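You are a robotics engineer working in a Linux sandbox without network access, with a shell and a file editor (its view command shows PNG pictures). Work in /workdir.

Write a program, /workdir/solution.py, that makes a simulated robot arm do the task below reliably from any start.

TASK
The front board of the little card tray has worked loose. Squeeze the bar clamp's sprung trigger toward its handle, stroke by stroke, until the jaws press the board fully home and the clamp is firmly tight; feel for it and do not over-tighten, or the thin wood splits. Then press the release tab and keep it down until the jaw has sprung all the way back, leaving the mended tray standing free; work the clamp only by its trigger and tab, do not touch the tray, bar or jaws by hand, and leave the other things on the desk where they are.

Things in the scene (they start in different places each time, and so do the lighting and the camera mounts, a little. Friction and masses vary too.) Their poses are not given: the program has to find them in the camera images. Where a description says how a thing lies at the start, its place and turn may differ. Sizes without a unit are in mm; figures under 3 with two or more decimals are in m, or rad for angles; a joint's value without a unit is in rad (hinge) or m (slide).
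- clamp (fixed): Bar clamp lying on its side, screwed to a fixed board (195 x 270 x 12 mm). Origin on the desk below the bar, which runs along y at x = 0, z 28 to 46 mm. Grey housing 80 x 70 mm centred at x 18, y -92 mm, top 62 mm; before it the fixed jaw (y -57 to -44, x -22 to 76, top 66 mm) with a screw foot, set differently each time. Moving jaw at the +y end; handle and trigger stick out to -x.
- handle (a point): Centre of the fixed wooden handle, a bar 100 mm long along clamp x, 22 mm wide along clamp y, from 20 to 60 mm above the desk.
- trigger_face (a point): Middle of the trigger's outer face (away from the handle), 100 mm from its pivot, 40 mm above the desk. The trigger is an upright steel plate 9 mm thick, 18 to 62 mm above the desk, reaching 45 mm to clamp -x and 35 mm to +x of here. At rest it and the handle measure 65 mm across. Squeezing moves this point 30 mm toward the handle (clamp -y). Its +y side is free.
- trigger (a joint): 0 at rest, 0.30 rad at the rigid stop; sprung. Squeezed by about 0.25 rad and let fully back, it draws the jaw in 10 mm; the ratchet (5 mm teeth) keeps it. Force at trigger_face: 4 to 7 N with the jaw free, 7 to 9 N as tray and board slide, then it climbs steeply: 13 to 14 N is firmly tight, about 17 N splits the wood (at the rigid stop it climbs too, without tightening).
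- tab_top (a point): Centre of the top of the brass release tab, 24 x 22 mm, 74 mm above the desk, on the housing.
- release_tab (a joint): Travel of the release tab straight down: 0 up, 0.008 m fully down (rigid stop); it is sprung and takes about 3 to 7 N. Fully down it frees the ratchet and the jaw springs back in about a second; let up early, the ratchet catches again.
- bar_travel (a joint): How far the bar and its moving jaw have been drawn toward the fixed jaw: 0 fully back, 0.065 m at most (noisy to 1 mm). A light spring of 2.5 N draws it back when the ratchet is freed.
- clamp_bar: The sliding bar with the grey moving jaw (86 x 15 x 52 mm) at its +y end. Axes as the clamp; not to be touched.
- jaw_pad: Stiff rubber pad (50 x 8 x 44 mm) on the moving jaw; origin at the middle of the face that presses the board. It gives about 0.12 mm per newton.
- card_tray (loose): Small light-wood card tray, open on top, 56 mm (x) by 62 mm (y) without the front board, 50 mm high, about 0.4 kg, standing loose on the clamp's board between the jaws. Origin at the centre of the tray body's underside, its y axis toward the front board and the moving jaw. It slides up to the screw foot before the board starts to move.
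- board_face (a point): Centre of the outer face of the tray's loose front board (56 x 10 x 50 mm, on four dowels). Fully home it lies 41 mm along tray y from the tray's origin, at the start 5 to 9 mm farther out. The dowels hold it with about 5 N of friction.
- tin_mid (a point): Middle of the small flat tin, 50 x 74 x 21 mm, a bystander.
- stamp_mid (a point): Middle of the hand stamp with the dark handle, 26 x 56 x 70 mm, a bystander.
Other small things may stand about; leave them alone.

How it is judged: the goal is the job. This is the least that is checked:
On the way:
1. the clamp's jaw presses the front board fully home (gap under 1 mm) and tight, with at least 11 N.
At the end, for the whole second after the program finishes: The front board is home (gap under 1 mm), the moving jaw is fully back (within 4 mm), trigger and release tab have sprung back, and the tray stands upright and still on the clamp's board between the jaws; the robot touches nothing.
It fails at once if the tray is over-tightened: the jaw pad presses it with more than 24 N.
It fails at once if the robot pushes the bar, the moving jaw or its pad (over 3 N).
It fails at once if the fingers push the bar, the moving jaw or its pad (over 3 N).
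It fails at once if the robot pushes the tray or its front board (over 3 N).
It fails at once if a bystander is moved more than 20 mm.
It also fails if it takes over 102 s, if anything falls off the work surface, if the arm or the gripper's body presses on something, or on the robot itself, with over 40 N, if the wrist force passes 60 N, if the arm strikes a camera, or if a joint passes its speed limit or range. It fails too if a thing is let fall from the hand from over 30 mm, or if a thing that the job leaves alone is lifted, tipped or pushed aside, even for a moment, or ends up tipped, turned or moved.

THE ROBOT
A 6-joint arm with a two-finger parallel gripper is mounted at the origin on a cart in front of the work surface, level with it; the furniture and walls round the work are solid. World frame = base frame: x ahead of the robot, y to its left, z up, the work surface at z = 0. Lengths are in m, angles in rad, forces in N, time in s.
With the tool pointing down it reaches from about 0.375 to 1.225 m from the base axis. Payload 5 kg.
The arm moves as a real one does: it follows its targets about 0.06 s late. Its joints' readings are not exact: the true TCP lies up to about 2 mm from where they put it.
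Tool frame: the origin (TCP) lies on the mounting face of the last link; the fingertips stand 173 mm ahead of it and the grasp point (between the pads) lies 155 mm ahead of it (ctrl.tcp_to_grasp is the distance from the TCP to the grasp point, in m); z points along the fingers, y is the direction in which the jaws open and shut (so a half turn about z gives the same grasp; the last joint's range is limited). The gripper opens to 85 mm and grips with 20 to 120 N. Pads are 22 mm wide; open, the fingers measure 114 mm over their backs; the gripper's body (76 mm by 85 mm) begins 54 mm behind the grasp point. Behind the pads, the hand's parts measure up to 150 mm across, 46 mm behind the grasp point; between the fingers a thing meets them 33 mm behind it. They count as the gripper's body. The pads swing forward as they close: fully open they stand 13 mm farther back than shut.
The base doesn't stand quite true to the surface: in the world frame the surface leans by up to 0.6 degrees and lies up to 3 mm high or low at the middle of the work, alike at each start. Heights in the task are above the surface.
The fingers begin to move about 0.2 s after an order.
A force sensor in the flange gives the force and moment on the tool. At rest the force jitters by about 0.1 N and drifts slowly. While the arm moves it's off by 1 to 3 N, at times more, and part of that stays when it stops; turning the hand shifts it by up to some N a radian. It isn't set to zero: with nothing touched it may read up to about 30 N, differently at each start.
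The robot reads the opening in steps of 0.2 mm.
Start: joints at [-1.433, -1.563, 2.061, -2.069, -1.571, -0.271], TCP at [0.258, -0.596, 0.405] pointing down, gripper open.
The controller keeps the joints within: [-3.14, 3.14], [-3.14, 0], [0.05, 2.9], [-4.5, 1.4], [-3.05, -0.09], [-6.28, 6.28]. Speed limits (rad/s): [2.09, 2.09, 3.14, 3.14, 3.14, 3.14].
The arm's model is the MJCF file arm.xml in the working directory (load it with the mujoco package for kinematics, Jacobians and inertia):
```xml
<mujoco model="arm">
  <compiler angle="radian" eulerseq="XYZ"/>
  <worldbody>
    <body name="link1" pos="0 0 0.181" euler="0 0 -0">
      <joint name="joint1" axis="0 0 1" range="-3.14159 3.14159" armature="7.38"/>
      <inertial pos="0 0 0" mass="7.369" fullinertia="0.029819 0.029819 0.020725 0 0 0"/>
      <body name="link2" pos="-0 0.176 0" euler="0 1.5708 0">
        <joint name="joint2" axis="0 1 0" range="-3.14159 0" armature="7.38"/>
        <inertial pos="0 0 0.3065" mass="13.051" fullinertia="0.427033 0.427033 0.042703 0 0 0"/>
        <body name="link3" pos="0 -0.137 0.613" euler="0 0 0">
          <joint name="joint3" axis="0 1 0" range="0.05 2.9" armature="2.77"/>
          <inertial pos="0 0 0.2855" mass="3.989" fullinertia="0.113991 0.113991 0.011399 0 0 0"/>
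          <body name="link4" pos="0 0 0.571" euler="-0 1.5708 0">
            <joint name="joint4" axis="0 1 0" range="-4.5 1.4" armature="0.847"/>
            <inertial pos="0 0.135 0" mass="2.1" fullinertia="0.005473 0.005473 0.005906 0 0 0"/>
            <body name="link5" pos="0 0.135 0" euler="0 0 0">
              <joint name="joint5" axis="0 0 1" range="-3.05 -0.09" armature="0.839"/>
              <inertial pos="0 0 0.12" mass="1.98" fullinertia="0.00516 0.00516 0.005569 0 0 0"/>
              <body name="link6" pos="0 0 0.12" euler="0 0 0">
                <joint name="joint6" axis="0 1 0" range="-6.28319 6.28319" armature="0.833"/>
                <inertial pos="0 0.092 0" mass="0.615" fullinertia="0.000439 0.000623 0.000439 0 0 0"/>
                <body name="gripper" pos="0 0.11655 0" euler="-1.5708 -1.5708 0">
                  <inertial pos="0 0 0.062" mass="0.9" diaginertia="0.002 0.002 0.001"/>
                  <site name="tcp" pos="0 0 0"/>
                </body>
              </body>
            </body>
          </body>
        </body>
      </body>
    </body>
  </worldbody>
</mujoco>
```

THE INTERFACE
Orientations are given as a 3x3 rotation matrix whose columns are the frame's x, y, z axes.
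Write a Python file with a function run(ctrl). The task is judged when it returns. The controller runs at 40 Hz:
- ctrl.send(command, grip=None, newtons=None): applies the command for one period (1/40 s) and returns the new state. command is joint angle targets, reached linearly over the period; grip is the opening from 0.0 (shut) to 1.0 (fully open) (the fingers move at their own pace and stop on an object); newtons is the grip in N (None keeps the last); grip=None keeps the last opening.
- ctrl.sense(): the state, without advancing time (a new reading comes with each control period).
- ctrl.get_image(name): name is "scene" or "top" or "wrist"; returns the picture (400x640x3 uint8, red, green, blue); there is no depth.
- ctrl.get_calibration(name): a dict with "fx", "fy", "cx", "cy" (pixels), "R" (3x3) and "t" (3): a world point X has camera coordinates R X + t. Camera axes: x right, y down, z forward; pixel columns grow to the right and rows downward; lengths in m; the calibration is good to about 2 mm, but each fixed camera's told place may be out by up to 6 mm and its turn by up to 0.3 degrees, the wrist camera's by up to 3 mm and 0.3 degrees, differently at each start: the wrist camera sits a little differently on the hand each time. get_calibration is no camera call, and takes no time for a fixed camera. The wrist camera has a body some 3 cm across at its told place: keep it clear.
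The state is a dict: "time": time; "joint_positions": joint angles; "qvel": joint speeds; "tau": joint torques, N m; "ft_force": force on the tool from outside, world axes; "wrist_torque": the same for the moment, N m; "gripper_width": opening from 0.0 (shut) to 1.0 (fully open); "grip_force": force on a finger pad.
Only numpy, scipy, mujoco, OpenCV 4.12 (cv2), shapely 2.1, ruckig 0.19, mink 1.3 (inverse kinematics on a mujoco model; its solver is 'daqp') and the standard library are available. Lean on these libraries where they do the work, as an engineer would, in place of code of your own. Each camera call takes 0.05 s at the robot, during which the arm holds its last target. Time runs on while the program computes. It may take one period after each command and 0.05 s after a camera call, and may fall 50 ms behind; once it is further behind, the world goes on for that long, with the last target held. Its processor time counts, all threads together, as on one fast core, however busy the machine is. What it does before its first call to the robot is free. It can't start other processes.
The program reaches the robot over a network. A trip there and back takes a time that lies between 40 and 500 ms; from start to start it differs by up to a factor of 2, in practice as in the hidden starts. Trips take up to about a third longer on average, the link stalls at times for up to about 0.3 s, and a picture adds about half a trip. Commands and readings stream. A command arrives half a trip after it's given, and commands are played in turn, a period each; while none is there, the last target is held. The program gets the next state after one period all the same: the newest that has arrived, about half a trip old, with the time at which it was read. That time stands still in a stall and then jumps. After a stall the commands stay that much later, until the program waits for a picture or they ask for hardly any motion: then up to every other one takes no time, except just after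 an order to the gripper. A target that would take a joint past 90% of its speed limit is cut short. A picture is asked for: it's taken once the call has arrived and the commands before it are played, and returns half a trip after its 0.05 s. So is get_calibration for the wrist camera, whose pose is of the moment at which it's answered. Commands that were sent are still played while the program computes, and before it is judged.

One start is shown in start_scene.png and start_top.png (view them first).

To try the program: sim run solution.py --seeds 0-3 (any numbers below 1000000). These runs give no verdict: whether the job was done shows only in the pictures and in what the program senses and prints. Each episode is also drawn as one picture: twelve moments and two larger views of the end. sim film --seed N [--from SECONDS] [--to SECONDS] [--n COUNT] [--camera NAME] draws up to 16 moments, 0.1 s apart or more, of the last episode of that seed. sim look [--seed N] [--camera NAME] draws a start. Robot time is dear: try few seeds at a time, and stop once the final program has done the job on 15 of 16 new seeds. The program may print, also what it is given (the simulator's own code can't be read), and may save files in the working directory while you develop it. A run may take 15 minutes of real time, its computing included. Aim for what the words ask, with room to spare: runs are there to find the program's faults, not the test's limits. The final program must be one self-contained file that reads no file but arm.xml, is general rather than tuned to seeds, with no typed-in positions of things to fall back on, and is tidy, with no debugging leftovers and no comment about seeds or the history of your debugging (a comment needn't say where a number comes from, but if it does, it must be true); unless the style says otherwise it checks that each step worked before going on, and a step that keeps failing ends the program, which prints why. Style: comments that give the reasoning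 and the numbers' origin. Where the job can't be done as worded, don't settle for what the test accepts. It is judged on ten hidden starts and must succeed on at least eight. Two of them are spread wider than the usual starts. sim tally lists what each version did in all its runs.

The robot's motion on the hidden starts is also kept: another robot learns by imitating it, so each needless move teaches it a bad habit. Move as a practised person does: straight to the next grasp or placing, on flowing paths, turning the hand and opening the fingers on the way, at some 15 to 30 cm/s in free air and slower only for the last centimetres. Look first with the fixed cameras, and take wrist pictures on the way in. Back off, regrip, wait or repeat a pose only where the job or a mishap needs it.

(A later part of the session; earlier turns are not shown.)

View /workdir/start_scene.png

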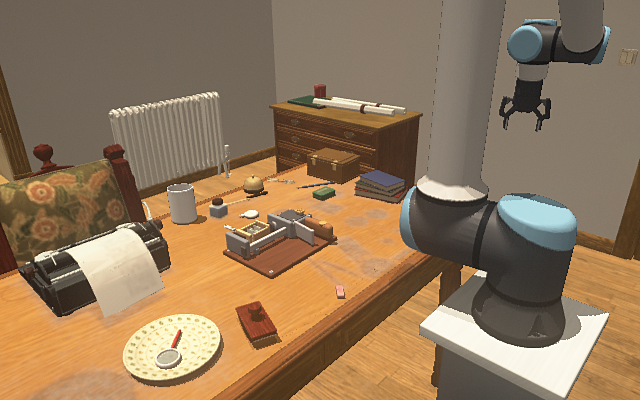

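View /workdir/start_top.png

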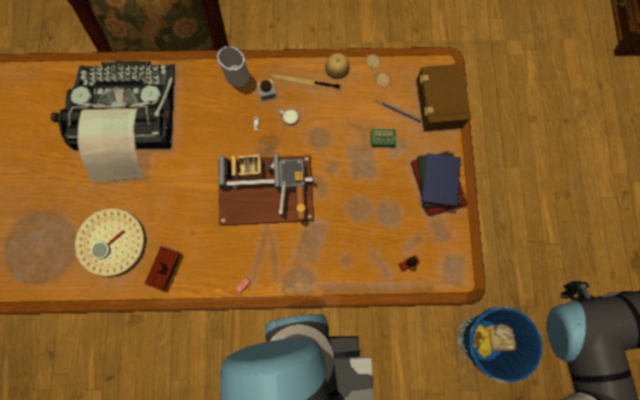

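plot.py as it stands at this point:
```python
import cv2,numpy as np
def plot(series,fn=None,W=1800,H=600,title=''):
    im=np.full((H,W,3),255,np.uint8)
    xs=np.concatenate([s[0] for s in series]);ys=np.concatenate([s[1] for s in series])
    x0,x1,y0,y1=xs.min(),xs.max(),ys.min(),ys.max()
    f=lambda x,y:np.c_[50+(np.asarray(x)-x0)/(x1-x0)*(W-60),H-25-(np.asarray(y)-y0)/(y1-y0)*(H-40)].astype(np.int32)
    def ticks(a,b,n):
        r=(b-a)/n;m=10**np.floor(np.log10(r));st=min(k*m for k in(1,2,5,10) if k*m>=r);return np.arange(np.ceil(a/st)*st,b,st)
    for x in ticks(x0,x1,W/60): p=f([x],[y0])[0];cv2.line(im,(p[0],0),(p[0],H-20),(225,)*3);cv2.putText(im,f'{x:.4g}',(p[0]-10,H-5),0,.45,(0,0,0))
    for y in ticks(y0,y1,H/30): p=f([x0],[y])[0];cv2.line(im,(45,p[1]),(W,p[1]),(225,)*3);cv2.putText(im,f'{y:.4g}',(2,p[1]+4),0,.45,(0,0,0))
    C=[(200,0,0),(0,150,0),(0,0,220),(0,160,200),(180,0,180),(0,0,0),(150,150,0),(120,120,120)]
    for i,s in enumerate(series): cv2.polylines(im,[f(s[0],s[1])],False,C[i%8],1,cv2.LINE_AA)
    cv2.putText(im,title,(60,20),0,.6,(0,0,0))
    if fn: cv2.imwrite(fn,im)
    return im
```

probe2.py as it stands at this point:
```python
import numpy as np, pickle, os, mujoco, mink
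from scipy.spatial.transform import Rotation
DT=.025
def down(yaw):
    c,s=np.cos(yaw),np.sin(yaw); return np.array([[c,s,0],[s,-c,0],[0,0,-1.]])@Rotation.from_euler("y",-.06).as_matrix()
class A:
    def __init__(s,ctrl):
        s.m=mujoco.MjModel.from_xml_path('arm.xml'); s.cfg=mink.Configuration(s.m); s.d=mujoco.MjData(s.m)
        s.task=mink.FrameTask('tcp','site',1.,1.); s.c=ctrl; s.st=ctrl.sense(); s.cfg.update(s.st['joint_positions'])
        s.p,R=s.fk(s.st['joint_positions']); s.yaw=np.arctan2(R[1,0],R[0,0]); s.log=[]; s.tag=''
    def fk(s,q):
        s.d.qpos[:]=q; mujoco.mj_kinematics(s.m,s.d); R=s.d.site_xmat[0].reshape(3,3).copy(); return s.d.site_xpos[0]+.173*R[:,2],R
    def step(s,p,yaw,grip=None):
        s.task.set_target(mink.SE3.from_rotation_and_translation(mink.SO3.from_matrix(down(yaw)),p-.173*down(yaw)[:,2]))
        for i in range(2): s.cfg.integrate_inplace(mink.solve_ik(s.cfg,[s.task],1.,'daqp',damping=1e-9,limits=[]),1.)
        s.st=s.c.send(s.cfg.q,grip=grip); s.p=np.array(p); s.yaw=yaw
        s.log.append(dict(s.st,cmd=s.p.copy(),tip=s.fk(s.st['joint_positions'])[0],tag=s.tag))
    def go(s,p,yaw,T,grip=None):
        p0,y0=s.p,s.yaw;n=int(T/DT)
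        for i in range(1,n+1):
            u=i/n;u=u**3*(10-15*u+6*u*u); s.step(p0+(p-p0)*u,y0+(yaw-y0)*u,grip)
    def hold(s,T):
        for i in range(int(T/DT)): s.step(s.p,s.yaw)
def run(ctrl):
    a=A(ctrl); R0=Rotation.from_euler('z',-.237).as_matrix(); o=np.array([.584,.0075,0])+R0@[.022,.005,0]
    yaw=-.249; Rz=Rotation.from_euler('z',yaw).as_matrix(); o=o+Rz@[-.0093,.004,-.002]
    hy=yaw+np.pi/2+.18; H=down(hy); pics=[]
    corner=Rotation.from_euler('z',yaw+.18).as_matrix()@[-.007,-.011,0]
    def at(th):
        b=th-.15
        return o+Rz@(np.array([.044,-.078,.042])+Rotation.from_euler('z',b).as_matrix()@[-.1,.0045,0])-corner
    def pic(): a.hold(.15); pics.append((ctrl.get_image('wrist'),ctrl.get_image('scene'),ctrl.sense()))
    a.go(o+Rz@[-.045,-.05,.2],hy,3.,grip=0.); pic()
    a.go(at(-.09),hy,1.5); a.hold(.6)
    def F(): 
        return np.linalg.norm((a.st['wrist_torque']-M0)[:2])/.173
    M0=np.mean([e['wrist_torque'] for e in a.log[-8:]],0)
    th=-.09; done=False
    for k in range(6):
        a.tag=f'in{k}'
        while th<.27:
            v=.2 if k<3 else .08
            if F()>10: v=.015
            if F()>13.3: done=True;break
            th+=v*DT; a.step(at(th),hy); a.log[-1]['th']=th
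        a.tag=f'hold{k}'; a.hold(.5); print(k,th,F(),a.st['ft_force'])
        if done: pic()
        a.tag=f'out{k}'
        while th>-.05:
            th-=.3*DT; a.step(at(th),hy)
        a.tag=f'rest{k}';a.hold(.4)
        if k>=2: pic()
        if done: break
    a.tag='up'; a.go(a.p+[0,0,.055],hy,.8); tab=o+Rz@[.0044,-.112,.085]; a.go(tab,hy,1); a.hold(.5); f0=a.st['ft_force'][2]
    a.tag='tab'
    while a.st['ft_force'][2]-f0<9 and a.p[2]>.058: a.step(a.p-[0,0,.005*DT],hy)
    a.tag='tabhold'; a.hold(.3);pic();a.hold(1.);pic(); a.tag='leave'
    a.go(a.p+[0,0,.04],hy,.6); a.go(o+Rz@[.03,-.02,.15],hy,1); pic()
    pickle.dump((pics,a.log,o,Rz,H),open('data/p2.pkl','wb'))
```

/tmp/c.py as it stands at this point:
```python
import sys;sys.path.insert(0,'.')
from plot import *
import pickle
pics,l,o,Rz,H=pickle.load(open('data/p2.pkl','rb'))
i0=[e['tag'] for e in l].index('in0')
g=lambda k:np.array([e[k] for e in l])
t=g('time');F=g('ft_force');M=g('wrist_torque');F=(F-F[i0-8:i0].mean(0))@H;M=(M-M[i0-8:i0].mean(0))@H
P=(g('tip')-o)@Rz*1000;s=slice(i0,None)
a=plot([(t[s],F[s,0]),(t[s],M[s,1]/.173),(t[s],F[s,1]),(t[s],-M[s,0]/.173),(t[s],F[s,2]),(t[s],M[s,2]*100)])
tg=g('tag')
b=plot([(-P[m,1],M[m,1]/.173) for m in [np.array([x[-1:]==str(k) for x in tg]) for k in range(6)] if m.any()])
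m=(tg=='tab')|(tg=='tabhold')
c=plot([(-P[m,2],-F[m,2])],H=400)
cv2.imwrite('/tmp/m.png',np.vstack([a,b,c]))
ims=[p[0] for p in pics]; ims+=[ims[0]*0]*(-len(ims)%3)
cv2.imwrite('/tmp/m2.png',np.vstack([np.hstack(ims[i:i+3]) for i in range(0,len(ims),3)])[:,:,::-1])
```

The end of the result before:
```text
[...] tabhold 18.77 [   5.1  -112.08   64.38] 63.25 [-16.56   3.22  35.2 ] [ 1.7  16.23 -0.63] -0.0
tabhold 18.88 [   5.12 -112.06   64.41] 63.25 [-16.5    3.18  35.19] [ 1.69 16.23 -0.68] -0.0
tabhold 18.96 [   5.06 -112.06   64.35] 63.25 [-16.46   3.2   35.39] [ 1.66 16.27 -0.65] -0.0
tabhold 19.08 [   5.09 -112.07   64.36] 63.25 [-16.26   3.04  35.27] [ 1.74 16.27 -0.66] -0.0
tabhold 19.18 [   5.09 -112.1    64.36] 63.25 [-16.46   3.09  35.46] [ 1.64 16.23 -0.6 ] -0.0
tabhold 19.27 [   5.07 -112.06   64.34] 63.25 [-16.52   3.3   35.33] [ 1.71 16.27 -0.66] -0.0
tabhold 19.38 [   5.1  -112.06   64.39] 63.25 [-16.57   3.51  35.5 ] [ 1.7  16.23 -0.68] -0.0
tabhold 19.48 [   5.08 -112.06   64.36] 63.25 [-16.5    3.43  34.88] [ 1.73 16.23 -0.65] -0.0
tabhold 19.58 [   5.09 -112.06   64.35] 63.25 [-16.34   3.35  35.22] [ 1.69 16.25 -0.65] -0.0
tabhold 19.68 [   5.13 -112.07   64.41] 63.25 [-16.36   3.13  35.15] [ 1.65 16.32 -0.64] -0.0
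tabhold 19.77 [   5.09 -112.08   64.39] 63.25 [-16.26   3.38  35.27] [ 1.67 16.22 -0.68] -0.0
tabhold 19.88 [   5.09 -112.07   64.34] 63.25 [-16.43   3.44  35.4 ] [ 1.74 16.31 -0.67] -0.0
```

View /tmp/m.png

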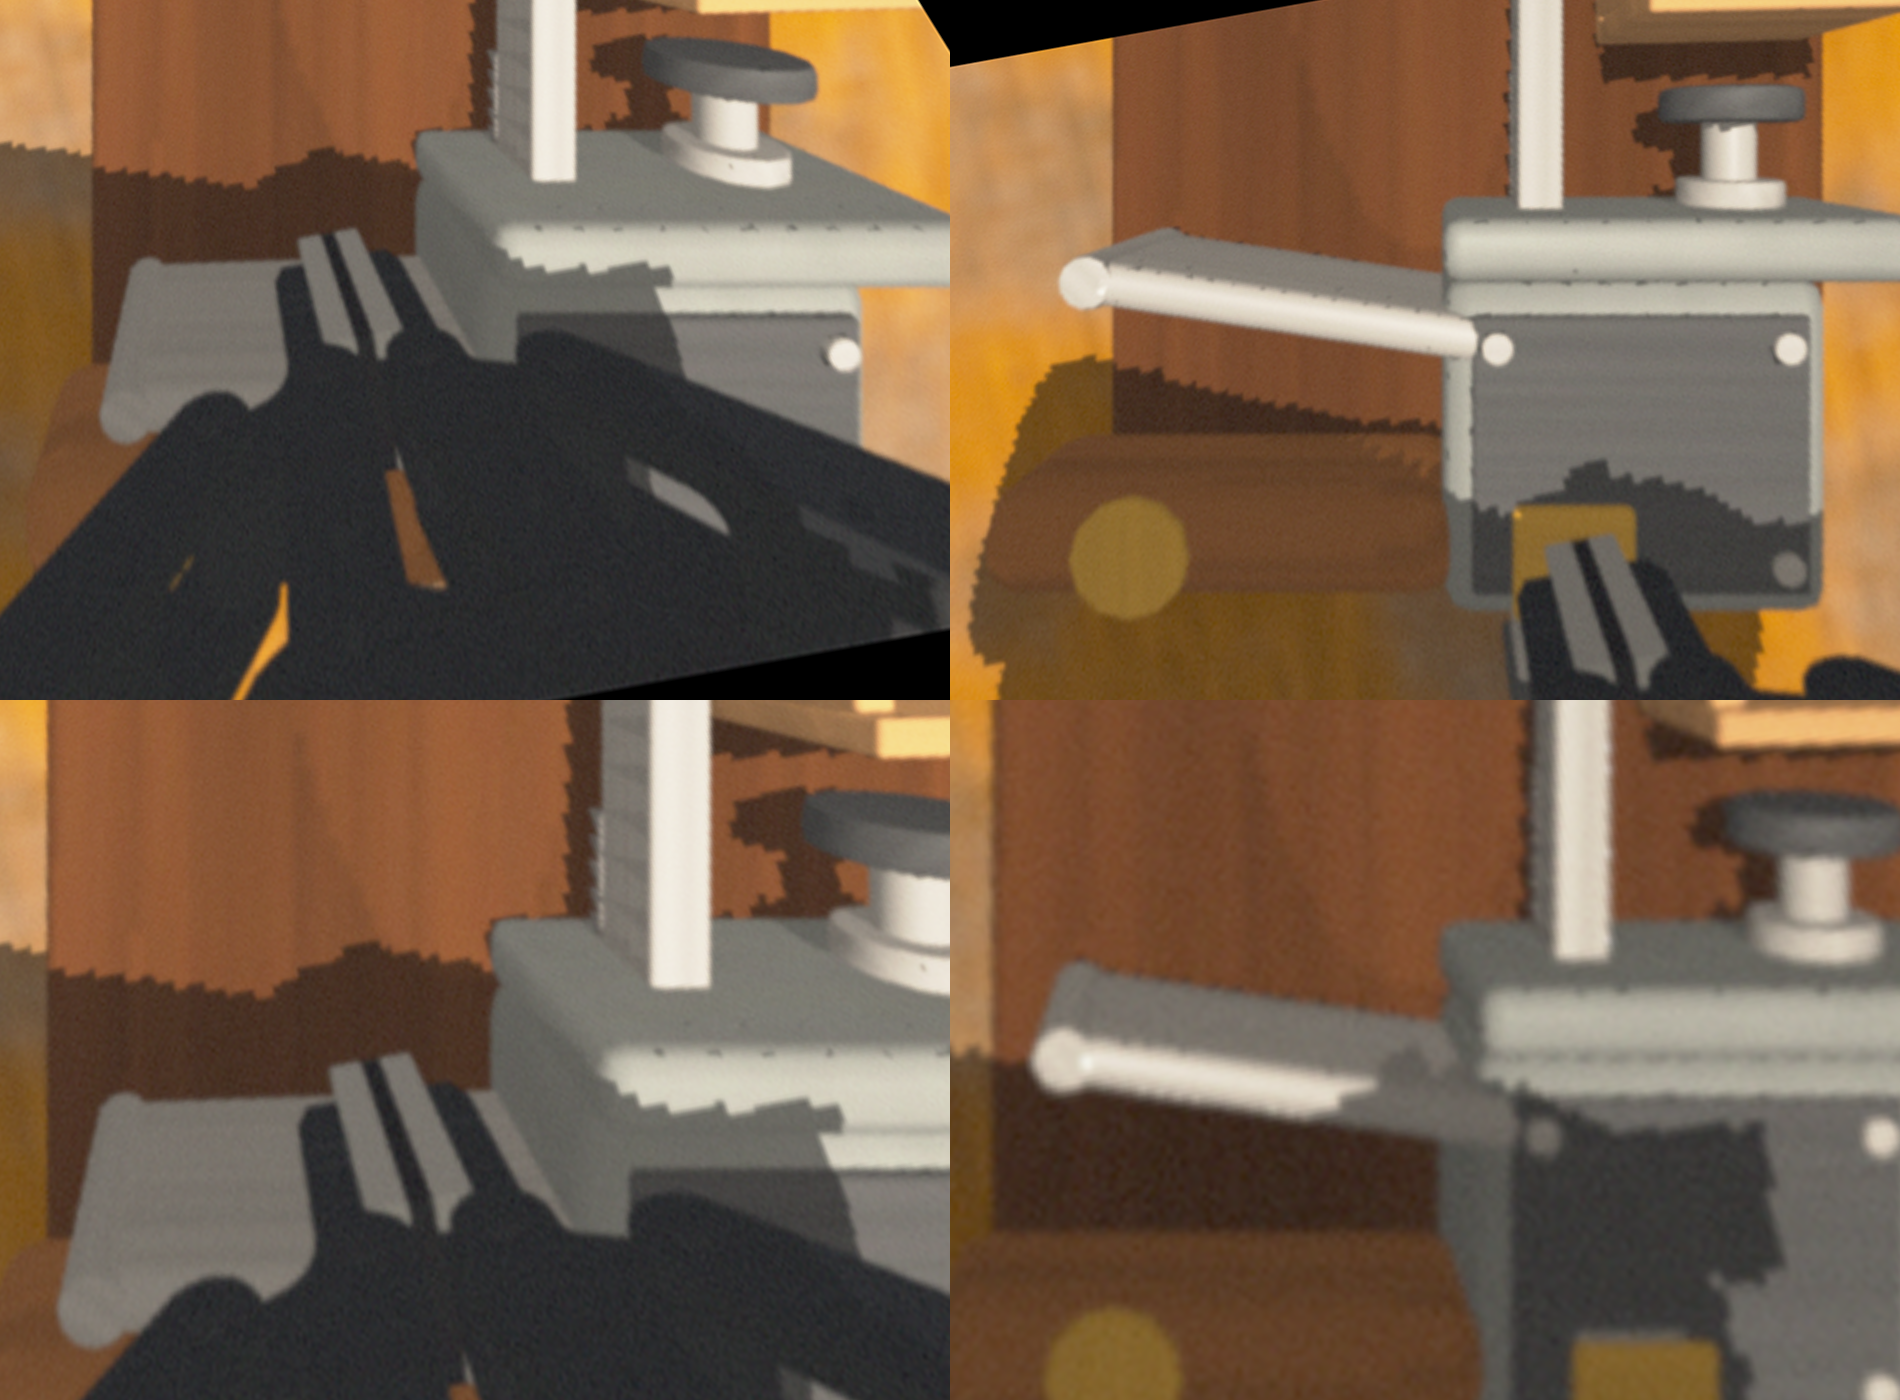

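```bash
cd /workdir; python - <<'E'
s=open('probe2.py').read()
s=s.replace("return np.linalg.norm((a.st['wrist_torque']-M0)[:2])/.173","b=yaw+th-.2; return (a.st['wrist_torque']-M0)@[np.cos(b),np.sin(b),0]/.29")
s=s.replace("v=.2 if k<3 else .08","v=(.6,.3,.1,.08,.05,.05)[k]").replace("if F()>10: v=.015","if F()>10.5: v=.02")
s=s.replace("th-=.3*DT","th-=.6*DT").replace("if k>=2: pic()","pic()")
s=s.replace("a.p-[0,0,.005*DT]","a.p-[0,0,(.01 if a.p[2]>.0665 else .0012)*DT]").replace('p2.pkl','p3.pkl')
s=s.replace("a.go(o+Rz@[-.045,-.05,.2],hy,3.,grip=0.)","a.go(o+Rz@[-.045,-.06,.2],hy,3.,grip=0.)")
open('probe3.py','w').write(s)
E
sim run probe3.py --seeds 0
cat > /tmp/c.py <<'E'
import sys;sys.path.insert(0,'.')
from plot import *
import pickle
pics,l,o,Rz,H=pickle.load(open('data/p3.pkl','rb'))
i0=[e['tag'] for e in l].index('in0')
g=lambda k:np.array([e[k] for e in l])
t=g('time');F=g('ft_force');M=g('wrist_torque');F=(F-F[i0-8:i0].mean(0));M=(M-M[i0-8:i0].mean(0));Ft=F@H;Mt=M@H;F=F@Rz;M=M@Rz
P=(g('tip')-o)@Rz*1000;s=slice(i0,None)
a=plot([(t[s],F[s,1]),(t[s],M[s,0]/.29),(t[s],F[s,0]),(t[s],-M[s,1]/.29),(t[s],F[s,2])],H=500)
tg=g('tag'); b=(-P[:,1]-44.3)/100-.2; N=(M[:,0]*np.cos(b)+M[:,1]*np.sin(b))/.29
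b=plot([(-P[m,1],N[m]) for m in [np.array([x[-1:]==str(k) for x in tg]) for k in range(6)] if m.any()],H=800)
m=(tg=='tab')|(tg=='tabhold')
c=plot([(-P[m,2],F[m,2])],H=400)
cv2.imwrite('/tmp/m.png',np.vstack([a,b,c]))
ims=[p[0] for p in pics]; ims+=[ims[0]*0]*(-len(ims)%3)
cv2.imwrite('/tmp/m2.png',np.vstack([np.hstack(ims[i:i+3]) for i in range(0,len(ims),3)])[:,:,::-1])
m=np.array([x[:2] in('in','ho','re','ou') for x in tg])
print(np.linalg.lstsq(np.c_[Ft[m],np.ones(m.sum())],Mt[m],rcond=None)[0].round(4))
E
python /tmp/c.py
```

View /tmp/m.png

View /tmp/m2.png

```text
seed 0: ran (34.8 s)
  peaks (forces smoothed over 0.04 s; joint_speed as a share of its limit): {'wrist_N': 18.62, 'joint_speed': 0.39}
  printed:
    0 0.27000000000000013 7.378938020063714 [  3.17040495  -1.37362285 -11.05460871]
    1 0.2700000000000002 7.534008680766388 [  3.11227699  -1.68565404 -11.28266939]
    2 0.2700000000000003 13.956031796761884 [  6.62966613   4.54435569 -12.90812292]
    3 0.07200000000000027 13.781944527501377 [  4.32713693   4.2473546  -10.660152  ]
seed 0 drawn, picture: /workdir/pics/film_5_0.png
1 run
[[-0.033   0.2535  0.0039]
 [-0.1851  0.0522 -0.0052]
 [-0.1198 -0.0184 -0.0085]
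 [ 0.0754 -0.077   0.0027]]
```

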